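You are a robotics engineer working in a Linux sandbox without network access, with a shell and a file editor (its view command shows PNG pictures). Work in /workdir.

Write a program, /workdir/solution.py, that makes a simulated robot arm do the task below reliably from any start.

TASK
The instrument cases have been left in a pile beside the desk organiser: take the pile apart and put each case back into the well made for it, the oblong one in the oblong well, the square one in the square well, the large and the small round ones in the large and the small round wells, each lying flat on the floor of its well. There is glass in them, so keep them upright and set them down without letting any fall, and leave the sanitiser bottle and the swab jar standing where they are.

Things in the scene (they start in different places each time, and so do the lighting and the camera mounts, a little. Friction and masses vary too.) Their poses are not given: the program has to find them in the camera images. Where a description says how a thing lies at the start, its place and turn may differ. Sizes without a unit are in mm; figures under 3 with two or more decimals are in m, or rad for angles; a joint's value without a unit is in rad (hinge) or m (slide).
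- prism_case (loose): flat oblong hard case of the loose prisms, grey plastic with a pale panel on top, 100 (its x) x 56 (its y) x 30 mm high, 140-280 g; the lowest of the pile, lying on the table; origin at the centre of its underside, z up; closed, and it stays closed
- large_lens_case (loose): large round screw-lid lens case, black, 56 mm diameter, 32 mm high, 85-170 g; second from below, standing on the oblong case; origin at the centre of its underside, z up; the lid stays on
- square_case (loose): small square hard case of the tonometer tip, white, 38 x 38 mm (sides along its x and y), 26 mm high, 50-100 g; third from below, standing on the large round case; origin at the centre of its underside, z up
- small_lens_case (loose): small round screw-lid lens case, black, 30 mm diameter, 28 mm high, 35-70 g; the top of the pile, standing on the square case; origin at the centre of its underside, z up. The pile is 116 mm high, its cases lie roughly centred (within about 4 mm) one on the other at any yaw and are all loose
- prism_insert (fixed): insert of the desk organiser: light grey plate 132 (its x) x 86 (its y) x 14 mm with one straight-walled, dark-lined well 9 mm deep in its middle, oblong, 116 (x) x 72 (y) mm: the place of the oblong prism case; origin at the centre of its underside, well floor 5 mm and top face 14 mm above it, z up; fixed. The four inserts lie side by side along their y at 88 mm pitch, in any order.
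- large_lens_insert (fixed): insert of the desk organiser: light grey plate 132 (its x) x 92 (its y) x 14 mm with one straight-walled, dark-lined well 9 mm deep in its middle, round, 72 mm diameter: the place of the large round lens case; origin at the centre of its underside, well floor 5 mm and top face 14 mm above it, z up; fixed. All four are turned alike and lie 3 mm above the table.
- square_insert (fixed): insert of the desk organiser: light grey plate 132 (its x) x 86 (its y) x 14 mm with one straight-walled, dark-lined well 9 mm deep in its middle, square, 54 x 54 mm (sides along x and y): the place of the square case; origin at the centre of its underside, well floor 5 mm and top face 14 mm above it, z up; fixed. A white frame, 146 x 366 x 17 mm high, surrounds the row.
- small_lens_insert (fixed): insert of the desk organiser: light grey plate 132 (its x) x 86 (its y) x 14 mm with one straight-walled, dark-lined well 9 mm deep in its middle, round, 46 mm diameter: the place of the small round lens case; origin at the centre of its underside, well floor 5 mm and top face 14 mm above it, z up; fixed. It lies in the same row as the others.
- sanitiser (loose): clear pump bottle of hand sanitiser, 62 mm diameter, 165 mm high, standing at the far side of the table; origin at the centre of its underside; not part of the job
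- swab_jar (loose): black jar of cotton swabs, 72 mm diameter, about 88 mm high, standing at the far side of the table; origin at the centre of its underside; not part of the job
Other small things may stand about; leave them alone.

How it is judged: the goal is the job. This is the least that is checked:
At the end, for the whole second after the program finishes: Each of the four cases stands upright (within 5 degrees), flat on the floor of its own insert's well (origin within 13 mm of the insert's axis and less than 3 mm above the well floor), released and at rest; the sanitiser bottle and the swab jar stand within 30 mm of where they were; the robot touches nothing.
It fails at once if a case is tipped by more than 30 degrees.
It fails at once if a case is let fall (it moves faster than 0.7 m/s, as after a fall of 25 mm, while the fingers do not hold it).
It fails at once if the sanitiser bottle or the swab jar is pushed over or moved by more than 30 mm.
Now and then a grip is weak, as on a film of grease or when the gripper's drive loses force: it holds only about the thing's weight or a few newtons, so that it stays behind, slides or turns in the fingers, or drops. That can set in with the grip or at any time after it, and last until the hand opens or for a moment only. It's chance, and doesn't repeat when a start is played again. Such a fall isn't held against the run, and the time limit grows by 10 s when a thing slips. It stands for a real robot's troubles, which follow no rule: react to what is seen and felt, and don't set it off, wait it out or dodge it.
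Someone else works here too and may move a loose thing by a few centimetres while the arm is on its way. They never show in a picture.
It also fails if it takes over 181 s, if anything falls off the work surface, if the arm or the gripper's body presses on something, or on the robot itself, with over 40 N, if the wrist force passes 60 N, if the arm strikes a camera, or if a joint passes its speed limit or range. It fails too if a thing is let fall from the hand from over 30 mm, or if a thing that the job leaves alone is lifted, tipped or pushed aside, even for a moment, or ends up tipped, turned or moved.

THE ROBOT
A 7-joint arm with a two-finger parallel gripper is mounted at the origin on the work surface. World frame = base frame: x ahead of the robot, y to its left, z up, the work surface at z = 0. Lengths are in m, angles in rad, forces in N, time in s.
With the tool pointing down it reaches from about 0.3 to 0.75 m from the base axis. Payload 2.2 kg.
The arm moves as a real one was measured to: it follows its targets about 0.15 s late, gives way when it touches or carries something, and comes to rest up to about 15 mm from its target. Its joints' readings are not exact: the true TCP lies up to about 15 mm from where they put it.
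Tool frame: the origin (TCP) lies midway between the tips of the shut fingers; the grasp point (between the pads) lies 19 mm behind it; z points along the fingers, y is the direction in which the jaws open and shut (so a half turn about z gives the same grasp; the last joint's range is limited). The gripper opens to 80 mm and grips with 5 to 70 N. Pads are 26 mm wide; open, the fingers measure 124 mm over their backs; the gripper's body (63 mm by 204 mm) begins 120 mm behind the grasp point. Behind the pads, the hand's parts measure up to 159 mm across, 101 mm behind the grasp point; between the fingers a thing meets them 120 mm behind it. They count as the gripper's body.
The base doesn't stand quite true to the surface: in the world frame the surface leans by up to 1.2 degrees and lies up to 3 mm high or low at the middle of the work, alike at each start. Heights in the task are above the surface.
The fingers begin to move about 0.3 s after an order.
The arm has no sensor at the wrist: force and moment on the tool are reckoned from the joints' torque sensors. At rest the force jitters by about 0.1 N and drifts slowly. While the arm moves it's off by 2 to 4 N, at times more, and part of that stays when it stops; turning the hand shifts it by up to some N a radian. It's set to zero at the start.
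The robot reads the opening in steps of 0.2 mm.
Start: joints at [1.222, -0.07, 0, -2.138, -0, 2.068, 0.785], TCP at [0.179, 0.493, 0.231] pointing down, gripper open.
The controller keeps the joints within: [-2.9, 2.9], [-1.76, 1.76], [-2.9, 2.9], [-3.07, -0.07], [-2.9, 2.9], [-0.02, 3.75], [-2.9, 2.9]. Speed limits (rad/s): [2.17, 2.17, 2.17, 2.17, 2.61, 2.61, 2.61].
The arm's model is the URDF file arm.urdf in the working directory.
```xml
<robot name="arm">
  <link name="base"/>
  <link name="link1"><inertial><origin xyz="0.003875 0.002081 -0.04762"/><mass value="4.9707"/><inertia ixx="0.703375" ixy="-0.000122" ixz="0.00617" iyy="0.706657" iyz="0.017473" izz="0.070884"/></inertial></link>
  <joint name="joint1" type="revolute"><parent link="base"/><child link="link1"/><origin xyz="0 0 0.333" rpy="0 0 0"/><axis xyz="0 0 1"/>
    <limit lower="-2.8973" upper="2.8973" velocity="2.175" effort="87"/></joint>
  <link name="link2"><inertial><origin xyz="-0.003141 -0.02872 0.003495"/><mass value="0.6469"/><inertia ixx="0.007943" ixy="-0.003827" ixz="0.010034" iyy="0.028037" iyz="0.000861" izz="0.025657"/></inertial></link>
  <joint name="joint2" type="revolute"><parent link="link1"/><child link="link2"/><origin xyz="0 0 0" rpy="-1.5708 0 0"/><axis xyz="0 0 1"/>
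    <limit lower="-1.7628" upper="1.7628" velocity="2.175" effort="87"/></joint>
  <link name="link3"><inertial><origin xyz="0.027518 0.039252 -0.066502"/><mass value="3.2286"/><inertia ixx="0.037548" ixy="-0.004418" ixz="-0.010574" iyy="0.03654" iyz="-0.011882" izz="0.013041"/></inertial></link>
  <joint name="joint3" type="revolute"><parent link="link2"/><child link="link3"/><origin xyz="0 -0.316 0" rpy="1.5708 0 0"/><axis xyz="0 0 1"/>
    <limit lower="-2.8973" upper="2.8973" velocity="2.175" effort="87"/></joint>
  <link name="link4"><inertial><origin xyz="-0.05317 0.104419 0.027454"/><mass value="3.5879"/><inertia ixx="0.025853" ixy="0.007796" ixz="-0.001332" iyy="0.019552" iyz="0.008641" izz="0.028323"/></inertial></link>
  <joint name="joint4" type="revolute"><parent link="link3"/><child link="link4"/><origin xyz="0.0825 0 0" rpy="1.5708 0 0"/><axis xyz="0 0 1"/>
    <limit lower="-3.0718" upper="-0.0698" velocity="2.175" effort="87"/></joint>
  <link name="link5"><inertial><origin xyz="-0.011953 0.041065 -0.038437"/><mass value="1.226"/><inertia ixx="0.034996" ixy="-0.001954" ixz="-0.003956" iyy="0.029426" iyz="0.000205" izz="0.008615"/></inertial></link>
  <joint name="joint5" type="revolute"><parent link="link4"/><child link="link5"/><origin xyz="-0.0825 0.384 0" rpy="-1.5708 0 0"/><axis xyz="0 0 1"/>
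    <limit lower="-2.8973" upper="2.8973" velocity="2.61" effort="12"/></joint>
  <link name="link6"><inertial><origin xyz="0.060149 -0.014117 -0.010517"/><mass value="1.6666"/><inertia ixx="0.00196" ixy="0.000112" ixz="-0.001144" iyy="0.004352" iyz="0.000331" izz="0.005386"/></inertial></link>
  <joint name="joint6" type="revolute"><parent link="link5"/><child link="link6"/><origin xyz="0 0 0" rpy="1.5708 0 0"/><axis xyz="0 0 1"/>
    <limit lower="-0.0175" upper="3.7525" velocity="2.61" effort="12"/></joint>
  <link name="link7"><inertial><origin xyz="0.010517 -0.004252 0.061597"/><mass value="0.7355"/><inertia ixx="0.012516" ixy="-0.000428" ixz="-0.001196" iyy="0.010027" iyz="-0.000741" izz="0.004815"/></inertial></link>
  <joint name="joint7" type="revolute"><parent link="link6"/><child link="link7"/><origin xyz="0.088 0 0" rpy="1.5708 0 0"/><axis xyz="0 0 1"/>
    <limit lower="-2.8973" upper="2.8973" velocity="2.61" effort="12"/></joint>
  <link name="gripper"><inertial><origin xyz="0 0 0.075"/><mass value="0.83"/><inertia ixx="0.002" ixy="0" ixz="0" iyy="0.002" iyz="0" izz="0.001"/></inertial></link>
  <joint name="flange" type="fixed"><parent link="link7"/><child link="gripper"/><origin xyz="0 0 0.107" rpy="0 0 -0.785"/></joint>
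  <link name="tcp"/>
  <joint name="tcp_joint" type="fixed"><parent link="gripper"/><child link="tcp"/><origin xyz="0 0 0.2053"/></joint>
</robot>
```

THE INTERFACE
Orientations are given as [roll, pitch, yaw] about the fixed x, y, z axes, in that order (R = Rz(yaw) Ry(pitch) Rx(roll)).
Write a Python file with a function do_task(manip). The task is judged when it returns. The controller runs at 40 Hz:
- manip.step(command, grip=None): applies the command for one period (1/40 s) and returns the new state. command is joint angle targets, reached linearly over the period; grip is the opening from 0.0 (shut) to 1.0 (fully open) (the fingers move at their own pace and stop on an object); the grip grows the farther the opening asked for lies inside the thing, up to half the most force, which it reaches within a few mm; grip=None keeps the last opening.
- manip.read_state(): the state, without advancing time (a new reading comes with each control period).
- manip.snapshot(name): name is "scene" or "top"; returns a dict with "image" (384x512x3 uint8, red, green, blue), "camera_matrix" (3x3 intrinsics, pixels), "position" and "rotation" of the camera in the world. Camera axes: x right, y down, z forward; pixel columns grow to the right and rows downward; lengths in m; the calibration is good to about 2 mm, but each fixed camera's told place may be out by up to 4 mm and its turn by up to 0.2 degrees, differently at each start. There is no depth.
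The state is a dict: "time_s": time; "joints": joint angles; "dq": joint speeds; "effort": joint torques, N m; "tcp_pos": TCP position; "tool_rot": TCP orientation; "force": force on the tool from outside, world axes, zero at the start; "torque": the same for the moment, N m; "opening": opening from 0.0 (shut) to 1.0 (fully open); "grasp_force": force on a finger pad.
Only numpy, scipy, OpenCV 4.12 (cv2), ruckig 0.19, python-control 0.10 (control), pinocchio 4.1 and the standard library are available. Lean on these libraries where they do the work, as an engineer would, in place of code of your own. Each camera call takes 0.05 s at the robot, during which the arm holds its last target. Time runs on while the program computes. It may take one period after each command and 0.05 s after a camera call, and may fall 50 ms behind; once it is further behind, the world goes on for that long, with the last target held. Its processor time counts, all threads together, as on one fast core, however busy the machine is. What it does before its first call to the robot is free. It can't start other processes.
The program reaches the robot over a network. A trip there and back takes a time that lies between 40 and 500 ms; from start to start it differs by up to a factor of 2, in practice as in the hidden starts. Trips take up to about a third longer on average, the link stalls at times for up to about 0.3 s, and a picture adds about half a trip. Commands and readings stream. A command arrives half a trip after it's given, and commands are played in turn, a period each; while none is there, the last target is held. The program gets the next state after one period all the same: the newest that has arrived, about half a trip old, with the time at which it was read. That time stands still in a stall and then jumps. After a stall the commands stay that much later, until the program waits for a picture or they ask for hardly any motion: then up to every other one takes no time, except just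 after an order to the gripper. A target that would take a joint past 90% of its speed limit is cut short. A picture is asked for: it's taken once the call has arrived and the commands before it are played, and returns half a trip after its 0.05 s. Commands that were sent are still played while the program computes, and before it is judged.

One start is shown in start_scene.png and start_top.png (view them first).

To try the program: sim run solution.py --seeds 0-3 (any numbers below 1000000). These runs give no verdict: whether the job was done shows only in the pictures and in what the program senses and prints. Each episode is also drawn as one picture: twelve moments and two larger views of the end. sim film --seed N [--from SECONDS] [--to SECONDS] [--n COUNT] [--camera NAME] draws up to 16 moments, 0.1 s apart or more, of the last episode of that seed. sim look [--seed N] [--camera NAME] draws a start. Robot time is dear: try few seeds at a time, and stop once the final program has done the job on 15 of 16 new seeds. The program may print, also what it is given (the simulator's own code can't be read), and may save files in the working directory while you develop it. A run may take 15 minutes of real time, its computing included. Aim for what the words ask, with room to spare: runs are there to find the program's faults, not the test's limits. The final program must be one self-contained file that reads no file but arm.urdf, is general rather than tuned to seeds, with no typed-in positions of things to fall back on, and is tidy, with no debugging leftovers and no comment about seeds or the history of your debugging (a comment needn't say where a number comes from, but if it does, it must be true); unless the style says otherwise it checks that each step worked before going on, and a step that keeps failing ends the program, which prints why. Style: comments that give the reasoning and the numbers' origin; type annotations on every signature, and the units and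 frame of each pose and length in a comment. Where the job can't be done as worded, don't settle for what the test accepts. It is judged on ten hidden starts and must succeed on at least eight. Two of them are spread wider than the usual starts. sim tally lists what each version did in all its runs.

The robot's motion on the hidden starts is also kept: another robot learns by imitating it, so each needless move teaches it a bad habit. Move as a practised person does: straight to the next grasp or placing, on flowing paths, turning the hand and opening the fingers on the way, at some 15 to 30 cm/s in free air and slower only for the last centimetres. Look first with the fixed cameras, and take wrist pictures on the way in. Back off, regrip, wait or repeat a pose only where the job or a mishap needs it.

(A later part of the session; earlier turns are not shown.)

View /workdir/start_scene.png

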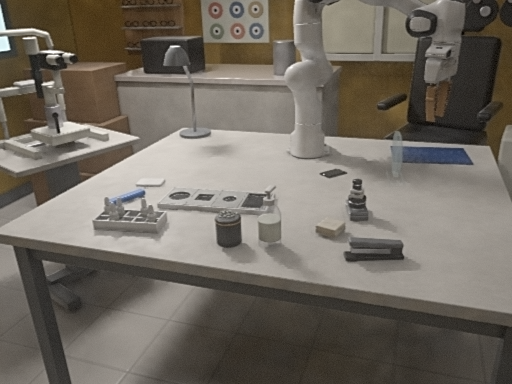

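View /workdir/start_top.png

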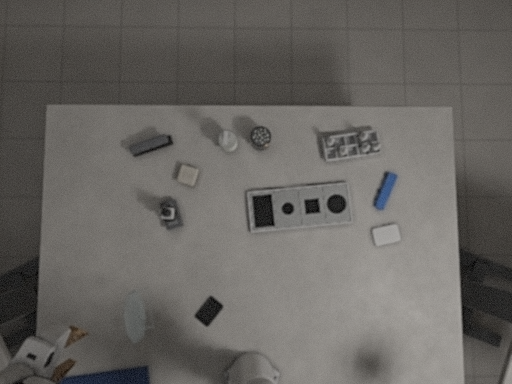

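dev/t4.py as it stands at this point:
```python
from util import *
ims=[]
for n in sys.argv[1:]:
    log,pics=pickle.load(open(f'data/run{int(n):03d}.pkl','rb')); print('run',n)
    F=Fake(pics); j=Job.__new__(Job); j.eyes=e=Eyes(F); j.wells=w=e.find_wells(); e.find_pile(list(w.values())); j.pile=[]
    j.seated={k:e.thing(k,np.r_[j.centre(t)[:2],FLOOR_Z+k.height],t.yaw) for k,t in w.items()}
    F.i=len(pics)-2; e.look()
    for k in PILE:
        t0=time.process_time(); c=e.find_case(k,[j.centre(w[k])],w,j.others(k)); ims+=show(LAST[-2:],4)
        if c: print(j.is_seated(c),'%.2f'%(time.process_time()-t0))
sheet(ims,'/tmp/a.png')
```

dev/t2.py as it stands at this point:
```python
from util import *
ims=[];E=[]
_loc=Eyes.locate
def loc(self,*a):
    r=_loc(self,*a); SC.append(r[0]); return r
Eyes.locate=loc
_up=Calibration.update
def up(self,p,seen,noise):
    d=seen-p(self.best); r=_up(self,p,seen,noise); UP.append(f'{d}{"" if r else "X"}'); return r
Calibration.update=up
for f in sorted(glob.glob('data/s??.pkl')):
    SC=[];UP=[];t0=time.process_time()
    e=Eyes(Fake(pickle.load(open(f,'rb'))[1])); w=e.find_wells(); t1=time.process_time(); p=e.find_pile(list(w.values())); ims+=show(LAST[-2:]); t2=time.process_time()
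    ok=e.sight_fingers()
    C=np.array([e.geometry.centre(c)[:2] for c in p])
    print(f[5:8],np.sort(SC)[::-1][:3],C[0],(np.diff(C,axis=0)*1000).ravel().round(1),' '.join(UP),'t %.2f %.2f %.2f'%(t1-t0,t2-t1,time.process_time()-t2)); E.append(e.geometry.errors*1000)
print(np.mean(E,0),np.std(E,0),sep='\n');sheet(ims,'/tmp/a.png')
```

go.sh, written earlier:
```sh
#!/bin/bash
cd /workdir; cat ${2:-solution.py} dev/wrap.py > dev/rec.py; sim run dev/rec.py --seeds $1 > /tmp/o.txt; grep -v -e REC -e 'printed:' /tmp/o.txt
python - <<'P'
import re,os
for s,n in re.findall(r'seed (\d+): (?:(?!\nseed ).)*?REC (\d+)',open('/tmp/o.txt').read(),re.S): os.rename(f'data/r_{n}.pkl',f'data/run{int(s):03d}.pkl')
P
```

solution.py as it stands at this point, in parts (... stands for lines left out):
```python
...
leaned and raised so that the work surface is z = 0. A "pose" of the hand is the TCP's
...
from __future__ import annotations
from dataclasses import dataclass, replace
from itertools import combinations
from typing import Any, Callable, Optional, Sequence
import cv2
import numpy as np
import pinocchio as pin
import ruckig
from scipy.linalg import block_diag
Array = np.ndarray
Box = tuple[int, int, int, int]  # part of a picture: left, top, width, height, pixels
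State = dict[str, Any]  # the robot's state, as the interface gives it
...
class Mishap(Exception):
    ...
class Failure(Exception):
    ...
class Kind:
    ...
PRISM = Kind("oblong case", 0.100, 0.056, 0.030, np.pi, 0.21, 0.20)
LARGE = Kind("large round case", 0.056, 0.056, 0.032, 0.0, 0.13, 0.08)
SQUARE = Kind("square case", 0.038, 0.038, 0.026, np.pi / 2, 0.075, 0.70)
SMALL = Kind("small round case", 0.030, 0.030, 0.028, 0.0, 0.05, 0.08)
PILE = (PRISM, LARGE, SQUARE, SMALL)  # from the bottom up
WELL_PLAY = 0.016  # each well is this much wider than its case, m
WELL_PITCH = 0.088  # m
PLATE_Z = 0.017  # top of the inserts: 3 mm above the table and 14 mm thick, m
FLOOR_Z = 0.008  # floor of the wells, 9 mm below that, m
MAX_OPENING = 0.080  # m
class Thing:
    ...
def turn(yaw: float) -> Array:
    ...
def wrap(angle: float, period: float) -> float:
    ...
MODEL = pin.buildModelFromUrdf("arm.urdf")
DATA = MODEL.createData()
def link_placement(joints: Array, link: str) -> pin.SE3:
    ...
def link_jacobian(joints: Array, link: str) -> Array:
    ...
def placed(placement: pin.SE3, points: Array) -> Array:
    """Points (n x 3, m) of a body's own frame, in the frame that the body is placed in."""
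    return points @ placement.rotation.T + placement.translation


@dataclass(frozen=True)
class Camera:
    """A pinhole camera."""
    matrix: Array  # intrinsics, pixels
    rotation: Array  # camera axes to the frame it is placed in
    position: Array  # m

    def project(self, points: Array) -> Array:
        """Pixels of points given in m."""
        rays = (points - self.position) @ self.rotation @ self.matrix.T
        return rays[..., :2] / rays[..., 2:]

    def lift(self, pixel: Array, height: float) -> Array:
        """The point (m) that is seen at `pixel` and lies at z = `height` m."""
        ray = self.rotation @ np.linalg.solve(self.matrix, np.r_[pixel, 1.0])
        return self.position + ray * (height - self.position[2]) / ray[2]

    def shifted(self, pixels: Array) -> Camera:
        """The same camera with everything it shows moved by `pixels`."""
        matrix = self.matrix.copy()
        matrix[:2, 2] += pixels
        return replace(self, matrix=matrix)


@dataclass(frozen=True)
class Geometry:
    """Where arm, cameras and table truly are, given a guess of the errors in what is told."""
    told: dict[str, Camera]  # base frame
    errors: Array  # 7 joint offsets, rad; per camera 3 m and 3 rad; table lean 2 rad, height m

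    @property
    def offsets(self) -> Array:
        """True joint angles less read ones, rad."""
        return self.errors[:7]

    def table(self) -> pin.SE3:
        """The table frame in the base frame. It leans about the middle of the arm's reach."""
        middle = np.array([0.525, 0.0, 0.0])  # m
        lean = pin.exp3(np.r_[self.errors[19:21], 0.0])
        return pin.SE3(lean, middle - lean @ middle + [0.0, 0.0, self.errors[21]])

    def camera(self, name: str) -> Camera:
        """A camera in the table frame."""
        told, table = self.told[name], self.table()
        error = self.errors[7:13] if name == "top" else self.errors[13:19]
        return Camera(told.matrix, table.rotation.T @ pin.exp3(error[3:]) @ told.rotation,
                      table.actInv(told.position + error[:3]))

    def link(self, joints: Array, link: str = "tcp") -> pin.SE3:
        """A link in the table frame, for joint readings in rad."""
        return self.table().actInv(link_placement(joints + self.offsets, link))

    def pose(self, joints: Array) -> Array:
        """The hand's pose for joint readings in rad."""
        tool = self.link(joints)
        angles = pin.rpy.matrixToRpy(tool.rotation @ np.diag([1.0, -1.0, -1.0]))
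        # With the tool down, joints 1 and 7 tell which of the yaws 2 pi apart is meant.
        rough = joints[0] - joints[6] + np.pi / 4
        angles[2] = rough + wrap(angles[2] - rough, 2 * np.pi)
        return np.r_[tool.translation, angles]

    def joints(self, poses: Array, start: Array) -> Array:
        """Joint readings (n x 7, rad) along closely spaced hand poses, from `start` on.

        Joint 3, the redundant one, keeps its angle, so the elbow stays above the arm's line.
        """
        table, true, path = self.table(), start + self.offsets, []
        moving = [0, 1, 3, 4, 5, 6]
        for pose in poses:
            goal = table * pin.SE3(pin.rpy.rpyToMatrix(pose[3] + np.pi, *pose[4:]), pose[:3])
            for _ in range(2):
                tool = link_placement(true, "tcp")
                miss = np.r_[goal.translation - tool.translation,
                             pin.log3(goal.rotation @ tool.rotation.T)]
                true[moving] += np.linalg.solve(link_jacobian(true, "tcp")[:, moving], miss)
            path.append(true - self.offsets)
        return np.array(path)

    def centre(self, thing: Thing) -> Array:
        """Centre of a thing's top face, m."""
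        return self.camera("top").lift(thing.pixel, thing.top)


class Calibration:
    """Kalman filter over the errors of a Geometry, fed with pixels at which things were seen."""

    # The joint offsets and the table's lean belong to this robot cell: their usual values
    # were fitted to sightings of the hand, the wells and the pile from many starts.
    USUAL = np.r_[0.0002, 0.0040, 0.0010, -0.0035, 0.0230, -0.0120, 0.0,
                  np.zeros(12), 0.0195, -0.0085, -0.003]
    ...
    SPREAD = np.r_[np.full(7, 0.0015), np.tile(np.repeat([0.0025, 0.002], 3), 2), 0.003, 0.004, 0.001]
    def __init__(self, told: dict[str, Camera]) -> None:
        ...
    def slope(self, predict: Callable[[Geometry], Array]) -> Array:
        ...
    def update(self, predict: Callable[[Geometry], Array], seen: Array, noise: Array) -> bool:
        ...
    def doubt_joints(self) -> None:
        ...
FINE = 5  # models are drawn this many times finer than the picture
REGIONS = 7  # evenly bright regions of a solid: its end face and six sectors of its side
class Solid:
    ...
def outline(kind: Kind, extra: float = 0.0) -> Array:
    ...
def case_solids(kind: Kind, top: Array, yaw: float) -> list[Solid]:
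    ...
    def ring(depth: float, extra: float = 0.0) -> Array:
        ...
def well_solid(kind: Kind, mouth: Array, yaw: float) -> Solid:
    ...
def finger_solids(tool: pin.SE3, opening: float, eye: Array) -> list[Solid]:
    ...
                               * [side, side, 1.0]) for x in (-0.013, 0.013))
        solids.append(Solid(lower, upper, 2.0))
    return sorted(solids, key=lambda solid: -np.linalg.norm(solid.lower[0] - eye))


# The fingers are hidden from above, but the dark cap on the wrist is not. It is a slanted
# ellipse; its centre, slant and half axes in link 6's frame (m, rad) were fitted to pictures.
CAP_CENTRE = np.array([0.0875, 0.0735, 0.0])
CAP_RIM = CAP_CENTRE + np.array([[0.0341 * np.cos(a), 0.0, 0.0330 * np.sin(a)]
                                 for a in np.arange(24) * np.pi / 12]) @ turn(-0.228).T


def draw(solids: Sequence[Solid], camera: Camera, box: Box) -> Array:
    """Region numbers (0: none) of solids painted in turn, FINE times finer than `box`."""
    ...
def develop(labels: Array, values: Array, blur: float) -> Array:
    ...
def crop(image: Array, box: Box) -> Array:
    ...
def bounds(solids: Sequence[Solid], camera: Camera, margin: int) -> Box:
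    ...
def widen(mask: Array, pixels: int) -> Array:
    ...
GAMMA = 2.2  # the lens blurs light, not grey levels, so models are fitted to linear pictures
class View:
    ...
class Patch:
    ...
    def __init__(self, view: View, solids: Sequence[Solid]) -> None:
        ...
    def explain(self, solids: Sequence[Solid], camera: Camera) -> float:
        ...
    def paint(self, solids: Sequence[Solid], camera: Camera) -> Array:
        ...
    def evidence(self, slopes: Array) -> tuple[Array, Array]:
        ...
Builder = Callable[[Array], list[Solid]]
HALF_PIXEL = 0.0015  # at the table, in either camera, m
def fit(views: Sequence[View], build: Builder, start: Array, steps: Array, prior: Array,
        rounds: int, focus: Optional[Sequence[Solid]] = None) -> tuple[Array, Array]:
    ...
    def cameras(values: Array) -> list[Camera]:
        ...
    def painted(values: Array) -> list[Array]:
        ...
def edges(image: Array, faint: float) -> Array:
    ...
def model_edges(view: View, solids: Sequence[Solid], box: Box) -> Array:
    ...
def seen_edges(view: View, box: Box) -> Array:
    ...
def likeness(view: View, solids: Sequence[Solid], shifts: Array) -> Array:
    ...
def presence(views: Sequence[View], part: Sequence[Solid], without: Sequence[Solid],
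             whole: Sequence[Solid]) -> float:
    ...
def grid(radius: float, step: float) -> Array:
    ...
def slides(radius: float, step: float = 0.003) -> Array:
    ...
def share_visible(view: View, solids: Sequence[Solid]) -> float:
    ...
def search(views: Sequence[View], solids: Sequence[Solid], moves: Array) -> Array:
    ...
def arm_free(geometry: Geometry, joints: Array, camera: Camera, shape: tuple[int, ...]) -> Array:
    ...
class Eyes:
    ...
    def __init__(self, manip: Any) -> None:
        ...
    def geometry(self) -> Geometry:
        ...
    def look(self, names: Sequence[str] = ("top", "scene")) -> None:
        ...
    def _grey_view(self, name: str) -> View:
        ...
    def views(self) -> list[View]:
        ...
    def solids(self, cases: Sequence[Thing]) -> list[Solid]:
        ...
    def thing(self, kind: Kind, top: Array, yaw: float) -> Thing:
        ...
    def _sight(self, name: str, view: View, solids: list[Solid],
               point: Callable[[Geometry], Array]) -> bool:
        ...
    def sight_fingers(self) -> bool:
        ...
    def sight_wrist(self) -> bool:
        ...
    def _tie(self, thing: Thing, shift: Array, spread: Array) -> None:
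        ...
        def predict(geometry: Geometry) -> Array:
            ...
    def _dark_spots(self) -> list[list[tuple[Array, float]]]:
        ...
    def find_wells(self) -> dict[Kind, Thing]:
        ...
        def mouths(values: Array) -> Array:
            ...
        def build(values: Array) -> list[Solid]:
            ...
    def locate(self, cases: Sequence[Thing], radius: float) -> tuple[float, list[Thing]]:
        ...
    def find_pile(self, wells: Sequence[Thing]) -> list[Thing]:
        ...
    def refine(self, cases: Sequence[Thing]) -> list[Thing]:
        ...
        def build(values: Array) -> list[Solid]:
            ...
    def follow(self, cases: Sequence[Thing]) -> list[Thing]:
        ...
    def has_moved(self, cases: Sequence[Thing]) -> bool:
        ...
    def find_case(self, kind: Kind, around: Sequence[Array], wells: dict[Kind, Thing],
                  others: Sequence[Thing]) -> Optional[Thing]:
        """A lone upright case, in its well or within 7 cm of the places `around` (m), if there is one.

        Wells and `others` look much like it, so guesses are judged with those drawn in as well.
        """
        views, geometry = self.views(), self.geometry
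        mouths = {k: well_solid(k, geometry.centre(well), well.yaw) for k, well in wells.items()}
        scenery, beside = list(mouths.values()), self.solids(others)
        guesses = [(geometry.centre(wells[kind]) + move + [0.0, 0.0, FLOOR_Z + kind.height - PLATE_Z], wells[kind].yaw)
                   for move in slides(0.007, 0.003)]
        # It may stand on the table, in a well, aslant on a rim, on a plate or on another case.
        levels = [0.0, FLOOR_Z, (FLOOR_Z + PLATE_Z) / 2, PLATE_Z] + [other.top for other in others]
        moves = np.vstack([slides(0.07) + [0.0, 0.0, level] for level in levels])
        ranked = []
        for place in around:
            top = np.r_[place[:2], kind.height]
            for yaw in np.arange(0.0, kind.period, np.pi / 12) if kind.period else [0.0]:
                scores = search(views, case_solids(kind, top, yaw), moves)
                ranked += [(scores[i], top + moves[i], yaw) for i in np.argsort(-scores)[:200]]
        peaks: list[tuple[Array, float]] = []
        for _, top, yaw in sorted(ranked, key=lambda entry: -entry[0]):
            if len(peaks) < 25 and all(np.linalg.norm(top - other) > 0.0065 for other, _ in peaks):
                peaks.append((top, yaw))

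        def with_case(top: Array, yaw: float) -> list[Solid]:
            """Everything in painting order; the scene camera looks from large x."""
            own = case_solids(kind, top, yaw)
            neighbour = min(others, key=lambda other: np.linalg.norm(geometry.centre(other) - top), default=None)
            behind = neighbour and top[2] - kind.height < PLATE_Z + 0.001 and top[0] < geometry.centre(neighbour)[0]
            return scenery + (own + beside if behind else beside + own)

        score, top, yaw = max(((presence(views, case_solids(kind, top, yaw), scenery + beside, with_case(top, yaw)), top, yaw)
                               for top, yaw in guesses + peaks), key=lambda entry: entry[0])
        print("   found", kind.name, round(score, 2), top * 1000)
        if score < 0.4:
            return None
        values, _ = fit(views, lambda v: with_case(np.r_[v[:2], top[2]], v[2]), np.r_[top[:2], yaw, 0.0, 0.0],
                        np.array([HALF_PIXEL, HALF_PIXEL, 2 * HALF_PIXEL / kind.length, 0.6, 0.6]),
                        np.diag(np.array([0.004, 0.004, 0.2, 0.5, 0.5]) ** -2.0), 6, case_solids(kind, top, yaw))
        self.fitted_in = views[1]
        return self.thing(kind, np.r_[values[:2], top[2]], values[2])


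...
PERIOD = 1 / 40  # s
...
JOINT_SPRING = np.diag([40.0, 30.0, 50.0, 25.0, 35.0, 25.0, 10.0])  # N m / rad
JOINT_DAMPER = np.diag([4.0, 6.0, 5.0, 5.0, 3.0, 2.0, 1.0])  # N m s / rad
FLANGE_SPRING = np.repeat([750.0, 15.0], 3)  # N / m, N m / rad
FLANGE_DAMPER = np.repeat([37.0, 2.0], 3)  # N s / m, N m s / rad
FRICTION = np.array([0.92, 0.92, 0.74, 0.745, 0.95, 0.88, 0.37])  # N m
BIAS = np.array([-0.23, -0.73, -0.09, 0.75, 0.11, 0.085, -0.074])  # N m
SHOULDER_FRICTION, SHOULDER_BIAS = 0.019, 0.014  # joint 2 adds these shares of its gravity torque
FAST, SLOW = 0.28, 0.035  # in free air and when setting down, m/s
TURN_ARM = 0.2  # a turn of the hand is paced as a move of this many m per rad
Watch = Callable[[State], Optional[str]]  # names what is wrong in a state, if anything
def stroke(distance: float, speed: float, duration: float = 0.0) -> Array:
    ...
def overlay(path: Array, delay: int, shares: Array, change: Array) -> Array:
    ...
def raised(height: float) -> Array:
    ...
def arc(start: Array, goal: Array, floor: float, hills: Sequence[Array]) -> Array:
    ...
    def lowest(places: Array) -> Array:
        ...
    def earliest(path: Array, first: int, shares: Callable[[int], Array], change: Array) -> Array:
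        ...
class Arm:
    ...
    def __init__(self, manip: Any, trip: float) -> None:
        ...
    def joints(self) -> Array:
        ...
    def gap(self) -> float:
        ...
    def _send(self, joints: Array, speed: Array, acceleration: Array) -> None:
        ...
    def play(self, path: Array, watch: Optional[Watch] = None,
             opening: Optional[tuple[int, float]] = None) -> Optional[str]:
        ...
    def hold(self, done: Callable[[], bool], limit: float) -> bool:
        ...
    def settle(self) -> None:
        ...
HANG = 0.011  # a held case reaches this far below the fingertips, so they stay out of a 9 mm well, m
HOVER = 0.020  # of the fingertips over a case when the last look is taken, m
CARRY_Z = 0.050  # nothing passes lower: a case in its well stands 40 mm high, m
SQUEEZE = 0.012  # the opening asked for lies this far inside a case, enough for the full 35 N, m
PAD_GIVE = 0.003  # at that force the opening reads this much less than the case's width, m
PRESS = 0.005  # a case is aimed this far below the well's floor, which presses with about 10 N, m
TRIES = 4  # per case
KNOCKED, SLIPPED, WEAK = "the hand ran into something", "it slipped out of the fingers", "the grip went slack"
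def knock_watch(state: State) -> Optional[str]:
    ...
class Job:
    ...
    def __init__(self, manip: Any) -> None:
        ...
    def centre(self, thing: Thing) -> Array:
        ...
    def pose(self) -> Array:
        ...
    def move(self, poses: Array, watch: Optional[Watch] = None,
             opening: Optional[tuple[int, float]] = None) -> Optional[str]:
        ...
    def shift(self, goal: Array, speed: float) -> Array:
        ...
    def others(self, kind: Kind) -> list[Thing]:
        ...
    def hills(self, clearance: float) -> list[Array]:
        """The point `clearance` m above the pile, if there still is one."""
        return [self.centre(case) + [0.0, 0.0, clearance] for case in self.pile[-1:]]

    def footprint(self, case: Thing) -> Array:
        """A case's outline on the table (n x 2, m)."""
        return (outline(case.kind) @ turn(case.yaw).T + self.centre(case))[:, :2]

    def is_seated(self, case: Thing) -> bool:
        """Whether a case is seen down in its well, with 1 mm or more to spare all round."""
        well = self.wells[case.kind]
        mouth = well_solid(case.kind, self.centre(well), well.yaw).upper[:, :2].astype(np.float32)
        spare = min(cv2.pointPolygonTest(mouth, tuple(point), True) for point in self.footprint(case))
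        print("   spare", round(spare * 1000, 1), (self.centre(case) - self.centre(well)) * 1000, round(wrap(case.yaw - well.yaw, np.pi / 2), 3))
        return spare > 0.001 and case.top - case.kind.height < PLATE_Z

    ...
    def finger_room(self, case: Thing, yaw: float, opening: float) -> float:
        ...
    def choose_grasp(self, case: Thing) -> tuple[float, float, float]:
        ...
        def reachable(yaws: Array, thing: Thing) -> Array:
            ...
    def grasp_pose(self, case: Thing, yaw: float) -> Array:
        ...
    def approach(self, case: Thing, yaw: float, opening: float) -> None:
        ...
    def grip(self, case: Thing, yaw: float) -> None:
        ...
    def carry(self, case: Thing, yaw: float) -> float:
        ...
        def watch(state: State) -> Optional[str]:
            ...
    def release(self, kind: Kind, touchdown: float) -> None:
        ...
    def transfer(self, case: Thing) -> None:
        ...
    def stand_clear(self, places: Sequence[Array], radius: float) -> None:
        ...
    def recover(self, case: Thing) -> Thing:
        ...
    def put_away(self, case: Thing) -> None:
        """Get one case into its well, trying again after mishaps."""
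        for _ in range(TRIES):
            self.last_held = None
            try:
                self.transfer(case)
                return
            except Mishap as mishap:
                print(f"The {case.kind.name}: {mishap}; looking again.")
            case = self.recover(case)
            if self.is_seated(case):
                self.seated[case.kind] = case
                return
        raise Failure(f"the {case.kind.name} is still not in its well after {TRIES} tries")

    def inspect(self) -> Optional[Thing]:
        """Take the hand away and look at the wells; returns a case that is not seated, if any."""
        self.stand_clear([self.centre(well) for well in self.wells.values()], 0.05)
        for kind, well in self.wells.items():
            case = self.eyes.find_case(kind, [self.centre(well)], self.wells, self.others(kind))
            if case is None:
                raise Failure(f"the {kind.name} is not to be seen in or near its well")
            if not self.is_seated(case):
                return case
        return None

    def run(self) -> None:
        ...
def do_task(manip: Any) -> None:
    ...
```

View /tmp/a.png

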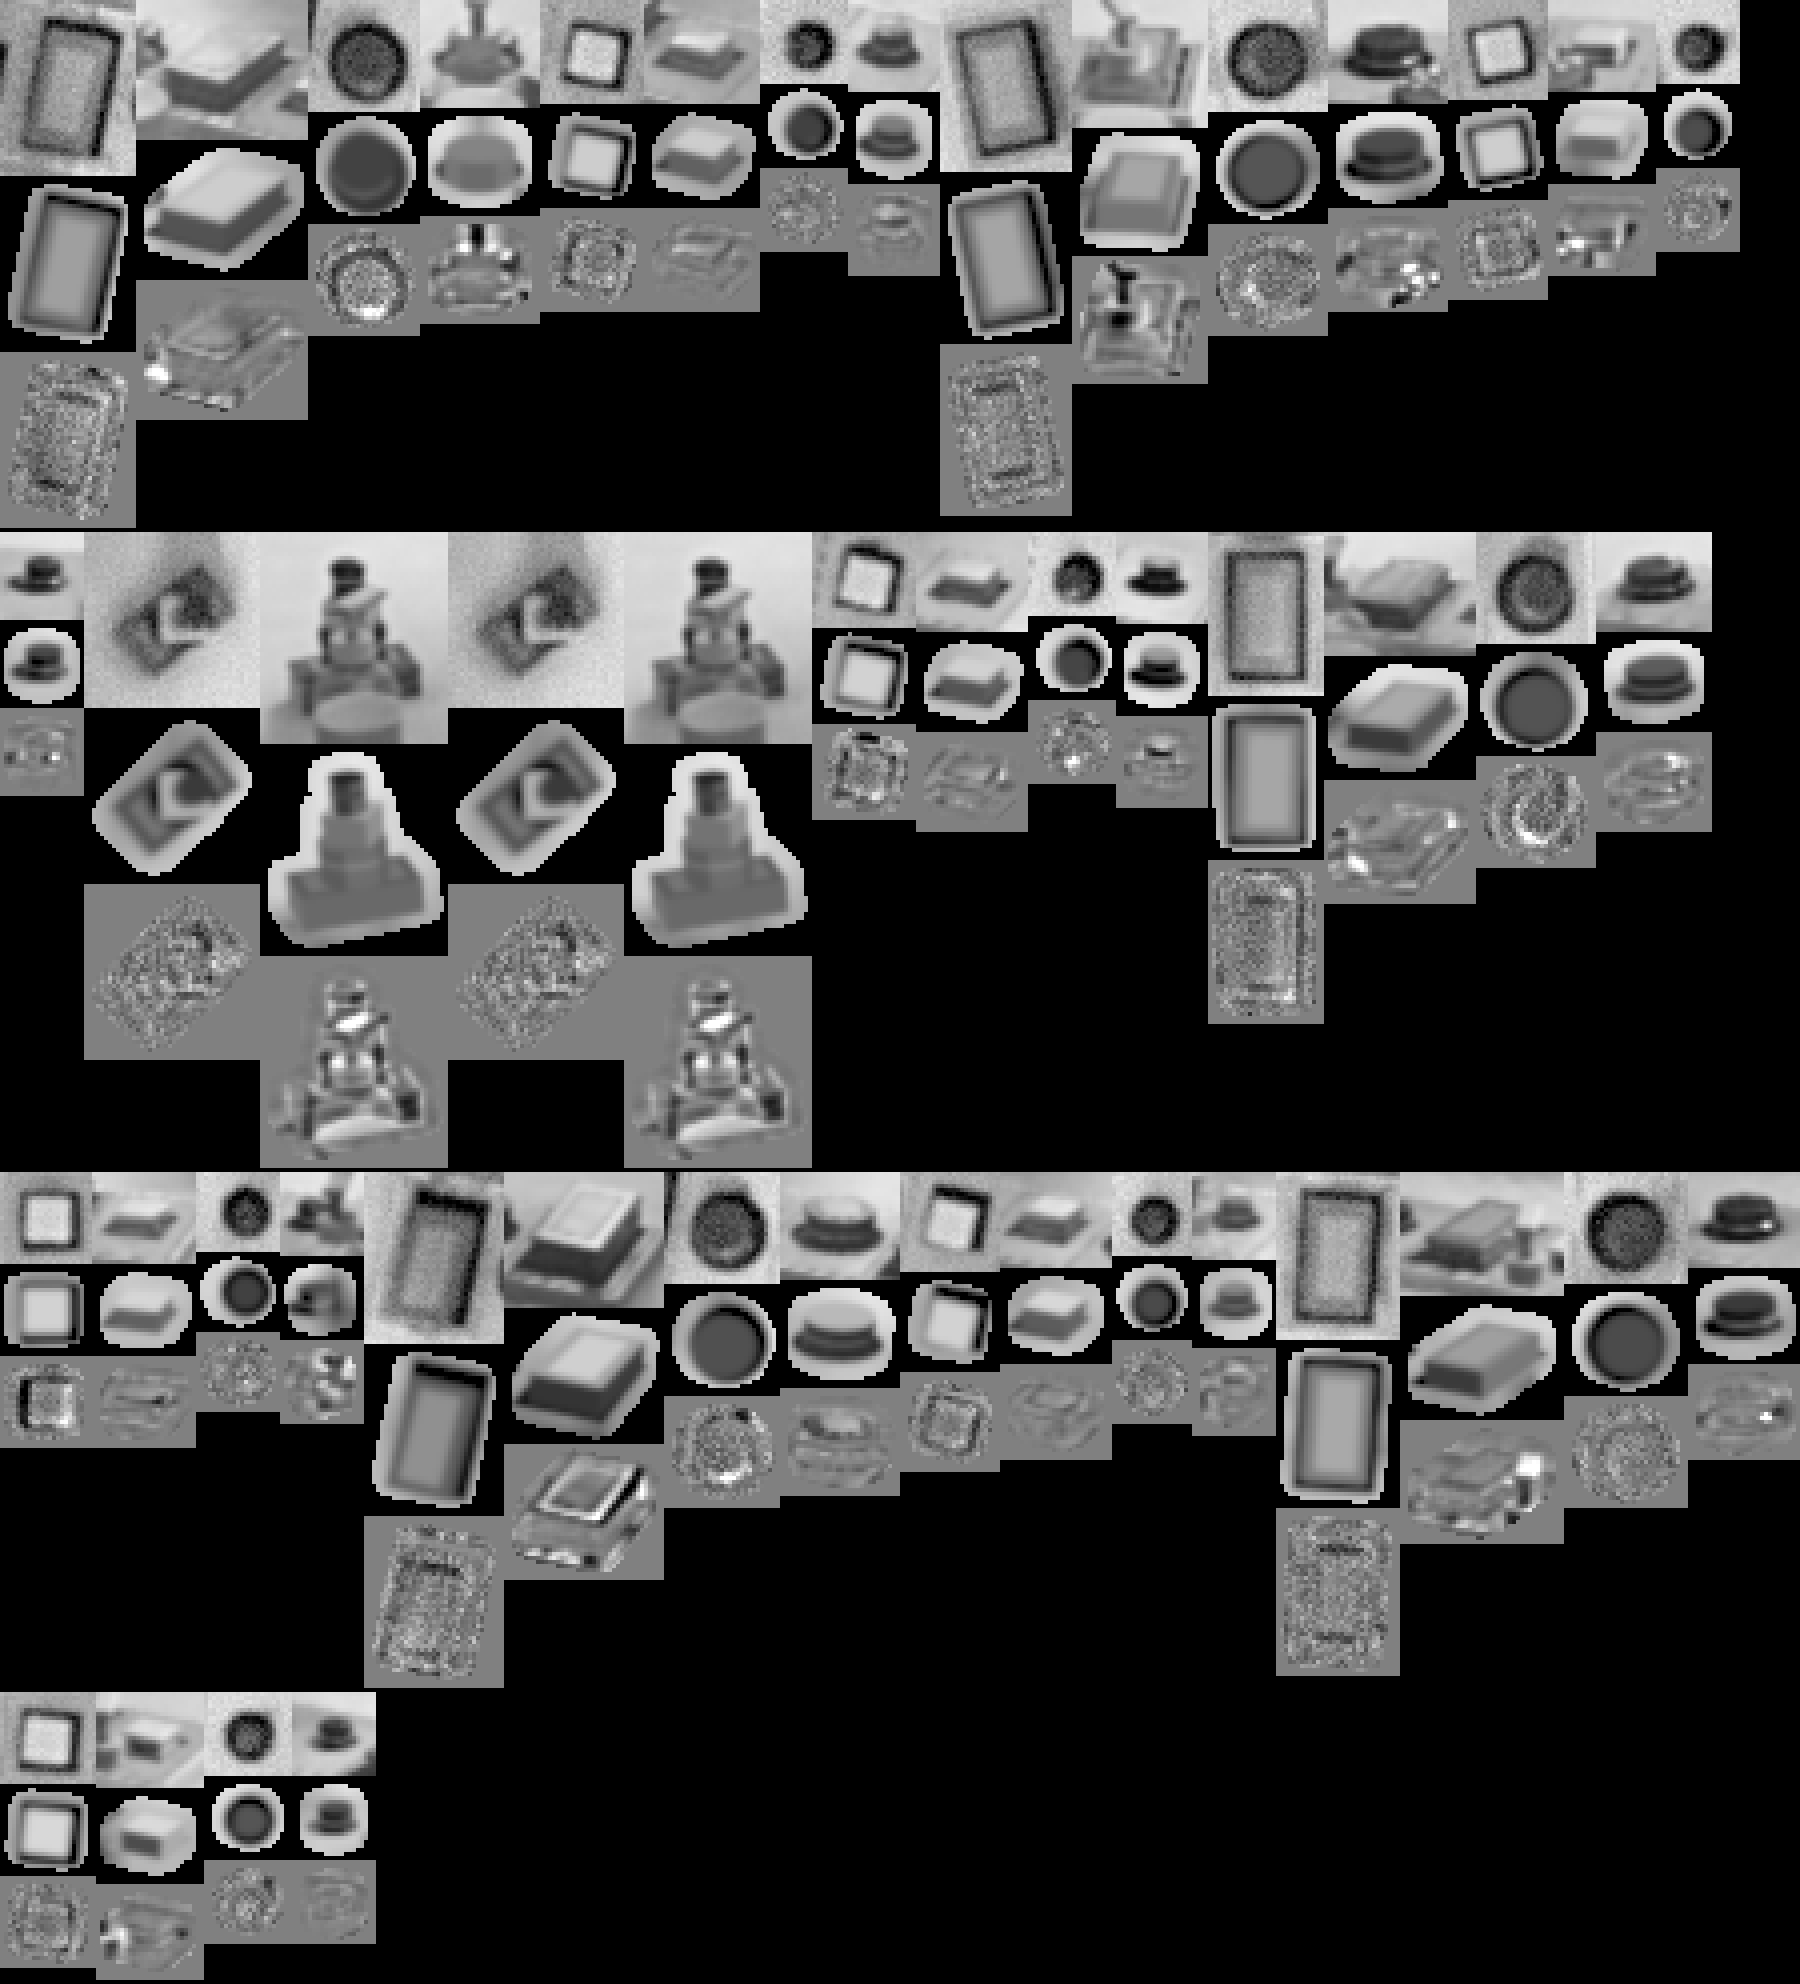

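```bash
cd /workdir; for v in "0.13 0.05" "0.17 0.05" "0.13 0.03"; do set -- $v; sed -i -E "s/(0.0, 0.13, )[0-9.]+\)/\1$1)/; s/(0.0, 0.05, )[0-9.]+\)/\1$1)/; s/(return Solid\(ring, ring, )[0-9.]+/\1$2/" solution.py; echo == $v; OMP_NUM_THREADS=1 python dev/t4.py 0 1 2 3 4 5 | grep -A1 -E "found (large|small)" | grep -v '^--' | tr '\n' ' ' | sed 's/found/\n/g' | cut -c1-100; echo; done
```

```text
== 0.13 0.05
   
 large round case 0.76 [602.09 -13.8   40.  ]    spare -2.6 [ 9.39  4.37 23.  ] 0.214    
 small round case 0.83 [650.55 244.72  36.  ]    spare 5.2 [ 1.36  2.32 19.  ] -0.018    
 large round case 1.05 [ 635.75 -231.94   40.  ]    spare 6.1 [ 0.67  1.57 23.  ] 0.03    
 small round case 1.06 [604.3  -55.64  36.  ]    spare 3.7 [-0.44  4.09 19.  ] 0.113    
 large round case 0.35 [523.21 101.18  66.  ]    
 square case 0.82 [537.5  202.85  34.  ]    
 small round case 0.59 [551.78 289.49  36.  ]    spare 2.8 [-2.22  4.46 19.  ] -0.106    
 large round case 0.86 [ 529.26 -348.45   40.  ]    spare 4.1 [ 0.53  3.58 23.  ] 0.066    
 small round case 0.95 [ 520.64 -257.52   36.  ]    spare 3.2 [-3.31  3.21 19.  ] 0.342    
 large round case 0.56 [550.26 200.13  40.  ]    spare 4.4 [-3.18  1.33 23.  ] 0.291    
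 small round case 0.73 [523.62  26.54  36.  ]    spare 6.6 [-0.63  1.12 19.  ] 0.04    
 large round case 1.04 [ 507.93 -387.56   40.  ]    spare 4.3 [-0.59  3.38 23.  ] 0.139    
 small round case 1.15 [ 512.75 -299.86   36.  ]    spare 4.9 [-0.53  3.03 19.  ] 0.001 

== 0.17 0.05
   
 large round case 0.8 [599.07 -13.81  40.  ]    spare 5.4 [-2.01  1.25 23.  ] -0.219    
 small round case 0.83 [647.53 244.71  36.  ]    spare 5.4 [-2.25  1.26 19.  ] 0.004    
 large round case 1.09 [ 635.71 -231.95   40.  ]    spare 6.0 [ 0.67  1.7  23.  ] 0.056    
 small round case 1.06 [604.26 -55.66  36.  ]    spare 3.5 [-0.32  4.27 19.  ] 0.106    
 large round case 0.34 [523.28 101.2   66.  ]    
 square case 0.82 [537.57 202.87  34.  ]    
 small round case 0.61 [551.85 289.51  36.  ]    spare 5.0 [-2.51 -1.51 19.  ] -0.024    
 large round case 0.92 [ 529.11 -348.5    40.  ]    spare 4.2 [ 0.59  3.57 23.  ] -0.052    
 small round case 0.97 [ 520.5  -257.58   36.  ]    spare 3.3 [-3.39  3.03 19.  ] 0.348    
 large round case 0.61 [550.27 200.13  40.  ]    spare 4.4 [-3.25  1.49 23.  ] 0.008    
 small round case 0.77 [523.63  26.54  36.  ]    spare 6.6 [-0.64  1.07 19.  ] 0.021    
 large round case 1.09 [ 504.89 -387.58   40.  ]    spare 4.2 [-0.67  3.47 23.  ] 0.168    
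 small round case 1.21 [ 512.71 -299.89   36.  ]    spare 4.8 [-0.46  3.08 19.  ] 0.012 

== 0.13 0.03
   
 large round case 0.79 [599.08 -13.81  40.  ]    spare 5.2 [-2.05  1.37 23.  ] -0.126    
 small round case 0.83 [650.54 244.71  36.  ]    spare 5.3 [ 1.35  2.25 19.  ] -0.033    
 large round case 1.06 [ 635.53 -232.21   40.  ]    spare 6.1 [ 0.59  1.63 23.  ] -0.232    
 small round case 1.05 [604.08 -55.94  36.  ]    spare 3.5 [-0.67  4.27 19.  ] 0.124    
 large round case 0.35 [523.25 101.19  66.  ]    
 square case 0.82 [537.54 202.86  34.  ]    
 small round case 0.6 [551.82 289.5   36.  ]    spare 6.1 [-0.74 -1.52 19.  ] 0.091    
 large round case 0.89 [ 529.27 -348.44   40.  ]    spare 4.3 [ 0.52  3.56 23.  ] 0.013    
 small round case 0.96 [ 520.65 -257.51   36.  ]    spare 3.3 [-3.31  3.05 19.  ] 0.345    
 large round case 0.6 [550.31 200.15  40.  ]    spare 4.4 [-3.21  1.29 23.  ] 0.248    
 small round case 0.75 [523.67  26.55  36.  ]    spare 6.6 [-0.64  1.12 19.  ] 0.044    
 large round case 1.06 [ 504.93 -387.56   40.  ]    spare 4.1 [-0.71  3.53 23.  ] 0.167    
 small round case 1.17 [ 512.75 -299.86   36.  ]    spare 4.9 [-0.53  3.03 19.  ] 0.003
```

```bash
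cd /workdir; sed -i -E "s/(0.0, 0.13, )[0-9.]+\)/\10.16)/; s/(0.0, 0.05, )[0-9.]+\)/\10.16)/; s/(return Solid\(ring, ring, )[0-9.]+/\10.04/" solution.py; python - <<'E'
s=open('solution.py').read()
def rep(a,b):
    global s
    assert s.count(a)>=1,a
    s=s.replace(a,b)
rep("0.0002, 0.0040, 0.0010, -0.0035, 0.0230, -0.0120, 0.0,","0.0002, 0.0039, 0.0014, -0.0028, 0.0250, -0.0140, 0.0,")
rep("0.0195, -0.0085, -0.003]","0.0197, -0.0089, -0.003]"); rep("0.0875, 0.0735","0.0872, 0.0734"); rep("score < 0.4:","score < 0.45:")
rep('''def is_seated(self, case: Thing) -> bool:
        """Whether a case is seen down in its well, with 1 mm or more to spare all round."""''','''def is_seated(self, case: Thing, margin: float) -> bool:
        """Whether a case is seen down in its well, with over `margin` m to spare all round."""''')
rep("spare > 0.001 and","spare > margin and"); rep("            if self.is_seated(case):","            if self.is_seated(case, 0.001):")
rep("            if not self.is_seated(case):","            if not self.is_seated(case, -0.003):  # it was felt to seat, so a near miss is the camera's")
open('solution.py','w').write(s)
E
grep -n "Kind(\"" solution.py; OMP_NUM_THREADS=1 python dev/t2.py | cut -c1-75; dev/go.sh 6-11 | cut -c1-130
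```

```text
57:PRISM = Kind("oblong case", 0.100, 0.056, 0.030, np.pi, 0.21, 0.20)
58:LARGE = Kind("large round case", 0.056, 0.056, 0.032, 0.0, 0.13, 0.16)
59:SQUARE = Kind("square case", 0.038, 0.038, 0.026, np.pi / 2, 0.075, 0.70)
60:SMALL = Kind("small round case", 0.030, 0.030, 0.028, 0.0, 0.05, 0.16)
s00 [0.89 0.42 0.4 ] [ 0.53 -0.25] [-0.9  0.5 -2.7 -4.3  3.9  2.4] [ 0.67 -
s01 [0.77 0.45 0.42] [0.61 0.15] [ 3.9 -0.2 -1.6  3.6  0.1 -4.6] [-1.43  1.
s02 [0.72 0.71 0.43] [ 0.63 -0.2 ] [-0.8  0.6 -2.4  0.6  3.2 -0.8] [ 0.95 -
s03 [0.81 0.79 0.42] [0.46 0.26] [ 1.   2.2 -2.  -1.   2.8 -1.1] [ 0.4  -0.
s04 [0.8  0.42 0.42] [ 0.56 -0.12] [ 1.1 -2.4  0.2 -3.6  4.6  2. ] [ 0.11 -
s05 [0.82 0.4  0.39] [0.67 0.18] [-2.   3.6 -2.4  3.1  0.1 -0.1] [-1.11 -0.
s06 [0.75 0.4  0.39] [ 0.66 -0.28] [-1.9  2.3 -5.2  0.3  3.7  3.6] [0.28 0.
s07 [0.89 0.47 0.46] [0.51 0.13] [ 0.5  0.1 -0.3  0.7 -1.2 -3.3] [ 0.97 -1.
s08 [0.85 0.47 0.45] [ 0.51 -0.17] [-2.2  1.2 -6.2 -3.   5.4  2.8] [0.51 0.
s09 [0.77 0.76 0.44] [0.65 0.11] [-1.1  0.7  1.8  0.9  0.9 -1.6] [ 1.55 -0.
s10 [0.8  0.43 0.39] [ 0.63 -0.14] [ 4.   4.5 -5.5  0.7  1.4 -1.8] [1.42 0.
s11 [0.89 0.88 0.41] [ 0.46 -0.21] [-0.9  0.8 -2.5  1.   5.2  1.3] [-0.81 -
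s12 [0.8  0.79 0.45] [0.63 0.21] [ 4.3  1.6 -2.3  2.3  0.8 -5.3] [0.44 1.14
s13 [0.79 0.4  0.4 ] [0.58 0.25] [-5.5 -0.4 -1.2  1.7 -1.5 -0.3] [ 0.77 -0.
s14 [0.87 0.42 0.38] [0.5  0.08] [-1.8  1.  -3.6  1.7  0.4 -0.3] [-0.63  0.
s15 [0.86 0.83 0.38] [ 0.63 -0.23] [-3.3  3.1 -1.4  2.3  1.5 -2.7] [0.31 0.
s16 [0.87 0.86 0.39] [0.62 0.22] [ 1.5 -1.8 -1.2 -0.7  1.5  0.5] [2.53 1.19
s17 [0.79 0.78 0.5 ] [ 0.48 -0.18] [-5.6 -2.9 -2.6 -3.3  1.8  1.4] [-2.38  
s18 [0.75 0.71 0.43] [0.5  0.16] [-0.5  2.3 -4.8  5.8  2.3 -2.4] [1.45 0.98
s19 [0.83 0.43 0.4 ] [0.53 0.22] [ 3.  -3.2 -2.9 -0.4  2.4 -2.5] [ 0.02 -1.
s20 [0.74 0.73 0.5 ] [0.46 0.15] [-0.4 -2.6 -4.8 -2.   4.4 -2.8] [ 0.91 -0.
s21 [0.84 0.42 0.4 ] [ 0.58 -0.2 ] [ 2.2  0.7 -1.   2.7  4.4 -2.3] [-0.82 -
[  0.25   3.73   1.45  -2.63  25.02 -13.96   0.     0.07  -0.14  -0.31  -0.
[0.07 0.23 0.07 0.23 0.03 0.08 0.   0.78 1.   0.72 0.77 0.59 0.22 0.76 0.85
seed 6: ran (39.53 s, 1.68 s of it while the program computed)
  peaks (forces smoothed over 0.04 s; joint_speed as a share of its limit): {'wrist_N': 10.21, 'joint_speed': 0.56}
       moved? 0.0 0.0 0.88 0.89 [0. 0. 0.]
       moved? 0.04 0.02 0.53 0.55 [27. 15.  0.]
      grip True 26.7 0.2
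      down None [-0.01 -0.23 -0.14  1.07  0.49 -1.09] 26.7 35 10.1
      B True True [-2.25  0.24]
       moved? 0.0 0.0 0.9 0.9 [0. 0. 0.]
       moved? 0.93 0.94 0.19 0.18 [30. 15.  0.]
      grip True 35.5 0.2
      down None [-0.49  0.39 -0.47  0.92 -1.59 -0.03] 35.5 35 18.3
      B True True [-0.65  0.39]
       moved? 0.0 0.0 0.91 0.92 [6. 3. 0.]
       moved? 0.0 0.0 0.67 0.69 [0. 0. 0.]
      grip True 52.9 0.5
      down None [-0.61 -0.29 -0.07  1.13 -0.28 -0.63] 52.9 35 26.1
      B True True [-0.63 -0.34]
       moved? 0.0 0.0 0.9 0.95 [9. 6. 0.]
       moved? 0.0 0.0 0.9 0.95 [9. 6. 0.]
      grip True 53.5 0.6
      down None [-0.29 -0.33  0.24  0.4   0.89 -2.98] 53.5 35 34.9
       found oblong case 1.25 [538.33 292.17  38.  ]
       spare 5.8 [-1.05 -1.93 21.  ] -0.005
       found large round case 0.95 [529.74 116.38  40.  ]
       spare 4.5 [-3.19 -0.38 23.  ] -0.091
       found square case 0.91 [525.45  28.54  34.  ]
       spare 7.1 [-0.17 -0.64 17.  ] -0.012
       found small round case 1.03 [534.04 204.26  36.  ]
       spare 6.0 [-1.69  0.73 19.  ] 0.086
    All four cases are in their wells.
seed 7: ran (35.34 s, 1.72 s of it while the program computed)
  peaks (forces smoothed over 0.04 s; joint_speed as a share of its limit): {'wrist_N': 12.97, 'joint_speed': 0.59}
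       moved? 0.0 0.0 0.89 0.92 [0. 0. 0.]
       moved? 0.0 0.0 0.64 0.62 [0. 0. 0.]
      grip True 26.5 -0.2
      down None [ 0.44 -0.14 -2.86 -0.53 -2.28 -0.3 ] 26.5 19 8.3
      B True True [3.04 0.49]
       moved? 0.0 0.0 0.89 0.94 [0. 0. 0.]
       moved? 0.86 0.9 -0.01 -0.02 [36.  9.  0.]
      grip True 34.9 -0.2
      down None [ 0.1  -0.44 -0.23  0.3  -1.42 -0.31] 34.9 35 15.8
      B True True [ 0.52 -0.43]
       moved? 0.0 0.0 0.77 0.79 [9. 3. 0.]
       moved? 0.02 0.04 0.46 0.42 [60. 36.  0.]
      grip True 51.7 -0.0
      down None [ 0.11  0.   -0.03  0.71 -0.68 -0.28] 51.7 35 22.6
      B True True [ 0.14 -0.07]
       moved? 0.02 0.0 0.77 0.8 [9. 0. 0.]
       moved? 0.02 0.0 0.77 0.8 [9. 0. 0.]
      grip True 53.1 0.2
      down None [ 0.56  0.26  0.53 -0.25 -1.98  0.24] 53.1 35 30.5
       found oblong case 1.29 [ 429.32 -309.07   38.  ]
       spare 5.8 [ 0.2   1.64 21.  ] -0.011
       found large round case 0.9 [ 448.77 -137.19   40.  ]
       spare 6.8 [ 0.57  0.93 23.  ] -0.013
       found square case 0.97 [455.5  -49.74  34.  ]
       spare 7.2 [ 0.5   0.03 17.  ] -0.015
       found small round case 1.0 [ 436.04 -224.64   36.  ]
       spare 7.2 [-0.45  0.48 19.  ] 0.096
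    All four cases are in their wells.
seed 8: ran (40.89 s, 1.81 s of it while the program computed)
  peaks (forces smoothed over 0.04 s; joint_speed as a share of its limit): {'wrist_N': 9.45, 'joint_speed': 0.39}
       moved? 0.0 0.0 0.93 0.94 [0. 0. 0.]
       moved? 0.0 0.0 0.83 0.83 [0. 0. 0.]
      grip True 26.7 0.0
      down None [-0.24 -0.83 -3.05  0.3   0.93 -1.68] 27.9 7 10.0
      B True True [ 0.1  -0.83]
    The small round case: it touched down -3 mm from the floor's height; looking again.
       found small round case 0.98 [538.22 339.43  36.  ]
       spare 6.0 [-1.34 -1.36 19.  ] 0.032
       moved? 0.0 0.0 0.94 0.95 [0. 0. 0.]
       moved? 0.58 0.57 0.63 0.64 [30. 12.  0.]
      grip True 35.3 0.0
      down None [-0.26 -0.09 -0.16  1.39  0.55 -0.95] 34.9 35 20.5
      B True True [-0.04  0.04]
       moved? 0.0 0.0 0.98 1.0 [0. 0. 0.]
       moved? 0.0 0.0 0.92 0.93 [0. 0. 0.]
      grip True 51.5 0.2
      down None [-0.14  0.45 -0.21  2.18 -0.24 -0.52] 51.5 35 27.9
      B True True [0.28 0.49]
       moved? 0.0 0.0 0.96 0.97 [0. 0. 0.]
       moved? 0.0 0.0 0.96 0.97 [0. 0. 0.]
      grip True 53.1 0.5
      down None [-0.38 -0.21  0.27  1.05  0.92 -2.78] 53.1 35 35.9
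       found oblong case 1.08 [548.27 251.98  38.  ]
       spare 5.9 [-1.95 -0.12 21.  ] -0.004
       found large round case 0.58 [565.14  77.33  40.  ]
       spare 2.2 [-5.49 -1.01 23.  ] 0.082
       found square case 0.85 [561.2  167.65  34.  ]
       spare 4.3 [ 3.18 -1.44 17.  ] -0.039
       found small round case 0.97 [538.33 339.3   36.  ]
       spare 5.5 [-1.83 -1.54 19.  ] -0.005
    All four cases are in their wells.
seed 9: ran (38.5 s, 2.16 s of it while the program computed)
  peaks (forces smoothed over 0.04 s; joint_speed as a share of its limit): {'wrist_N': 11.24, 'joint_speed': 0.64}
       moved? 0.0 0.0 0.78 0.82 [0. 0. 0.]
       moved? 0.0 0.0 0.83 0.9 [0. 0. 0.]
      grip True 26.7 -0.1
      down None [ 0.6  -0.19  0.18 -1.19 -2.54 -0.25] 26.7 35 9.1
      B True True [-0.96  0.12]
       moved? 0.0 0.0 0.75 0.76 [0. 0. 0.]
       moved? 0.41 0.6 0.83 0.55 [24.  6.  0.]
      grip True 35.7 0.2
      down None [ 0.65  0.17  0.59 -1.57 -2.23  0.73] 35.7 35 17.6
      B True True [0.83 0.42]
       moved? 0.0 0.0 0.78 0.8 [0. 3. 0.]
       moved? 0.0 0.0 0.83 0.85 [0. 3. 0.]
      grip True 52.9 0.2
      down None [-0.    0.12 -0.18 -0.5  -3.15 -0.12] 52.9 35 25.9
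      B True True [-0.18  0.2 ]
       moved? 0.0 0.0 0.6 0.72 [0. 0. 0.]
       moved? 0.0 0.0 0.6 0.72 [0. 0. 0.]
      grip True 53.9 0.4
      down None [ 0.89  0.23 -0.04 -1.19 -2.77  1.46] 53.5 35 33.9
       found oblong case 1.22 [ 462.74 -323.83   38.  ]
       spare 5.6 [ 0.88  1.54 21.  ] 0.019
       found large round case 0.97 [ 440.04 -152.1    40.  ]
       spare 6.4 [-0.03  1.26 23.  ] -0.1
       found square case 0.98 [ 472.59 -414.18   34.  ]
       spare 6.6 [ 0.89  1.33 17.  ] -0.01
       found small round case 0.99 [ 449.89 -236.47   36.  ]
       spare 4.3 [-0.76  3.5  19.  ] 0.193
    All four cases are in their wells.
seed 10: ran (30.35 s, 1.27 s of it while the program computed)
  peaks (forces smoothed over 0.04 s; joint_speed as a share of its limit): {'wrist_N': 11.08, 'joint_speed': 0.34}
       moved? 0.0 0.0 0.76 0.8 [0. 0. 0.]
       moved? 0.0 0.0 0.79 0.84 [0. 0. 0.]
      grip True 26.5 0.2
      down None [-0.49 -0.37 -0.12  1.21 -0.24 -0.57] 26.5 35 8.8
      B True True [-0.46  0.14]
       moved? 0.0 0.0 0.7 0.69 [0. 0. 0.]
       moved? 0.75 0.67 0.3 0.24 [30. 12.  0.]
      grip True 35.5 0.1
      down None [-0.25 -0.36  0.1   0.67  1.23 -2.99] 35.5 35 16.4
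      B True True [1.18 0.05]
       moved? 0.0 0.0 0.82 0.85 [-6.  0.  0.]
       moved? 0.0 0.0 0.82 0.83 [0. 3. 0.]
      grip True 52.9 0.1
      down None [ 1.74 -0.36  5.08  2.73 -4.34  1.36] 52.9 35 24.2
      B True True [ 0.81 -0.52]
    The large round case: it touched down +5 mm from the floor's height; looking again.
       found large round case 0.35 [515.98 218.83  40.  ]
       found large round case 0.35 [515.98 218.83  40.  ]
    Stopped: the large round case is not to be seen standing upright.
seed 11: ran (37.13 s, 1.98 s of it while the program computed)
  peaks (forces smoothed over 0.04 s; joint_speed as a share of its limit): {'wrist_N': 12.83, 'joint_speed': 0.56}
       moved? 0.0 0.0 1.01 1.05 [0. 0. 0.]
       moved? 0.0 0.0 0.95 1.0 [0. 0. 0.]
      grip True 26.7 0.0
      down None [-0.19  0.13 -0.44  1.24 -1.27 -0.36] 26.7 35 9.0
      B True True [-0.55  0.6 ]
       moved? 0.0 0.0 1.04 1.05 [0. 0. 0.]
       moved? 0.32 0.36 0.77 0.8 [30.  9.  0.]
      grip True 35.7 0.1
      down None [-0.25  0.07 -0.49  1.17  1.35 -0.02] 35.7 35 16.2
      B True True [-0.69  0.09]
       moved? 0.0 0.0 1.0 1.07 [0. 0. 0.]
       moved? 0.0 0.0 0.75 0.77 [0. 0. 0.]
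      grip True 52.9 0.2
      down None [-0.26 -0.03 -0.55  1.27  1.39 -1.12] 52.9 35 24.3
      B True True [1.07 0.28]
       moved? 0.0 0.0 0.96 1.08 [0. 0. 0.]
       moved? 0.0 0.0 0.96 1.08 [0. 0. 0.]
      grip True 53.5 0.5
      down None [ 0.18  0.25 -0.47  1.5  -0.07 -0.43] 53.5 35 32.1
       found oblong case 1.14 [493.22  57.5   38.  ]
       spare 2.5 [-5.23  1.48 21.  ] 0.003
       found large round case 0.83 [525.86 229.97  40.  ]
       spare 6.6 [-1.13 -0.26 23.  ] 0.212
       found square case 0.88 [509.54 146.73  34.  ]
       spare 6.2 [-0.44  1.36 17.  ] 0.027
       found small round case 0.8 [476.9  -25.72  36.  ]
       spare 6.0 [-1.24  1.47 19.  ] -0.013
    All four cases are in their wells.
seed 6 drawn, picture: /workdir/pics/film_37_6.png
seed 7 drawn, picture: /workdir/pics/film_37_7.png
seed 8 drawn, picture: /workdir/pics/film_37_8.png
seed 9 drawn, picture: /workdir/pics/film_37_9.png
seed 10 drawn, picture: /workdir/pics/film_37_10.png
seed 11 drawn, picture: /workdir/pics/film_37_11.png
6 run
```

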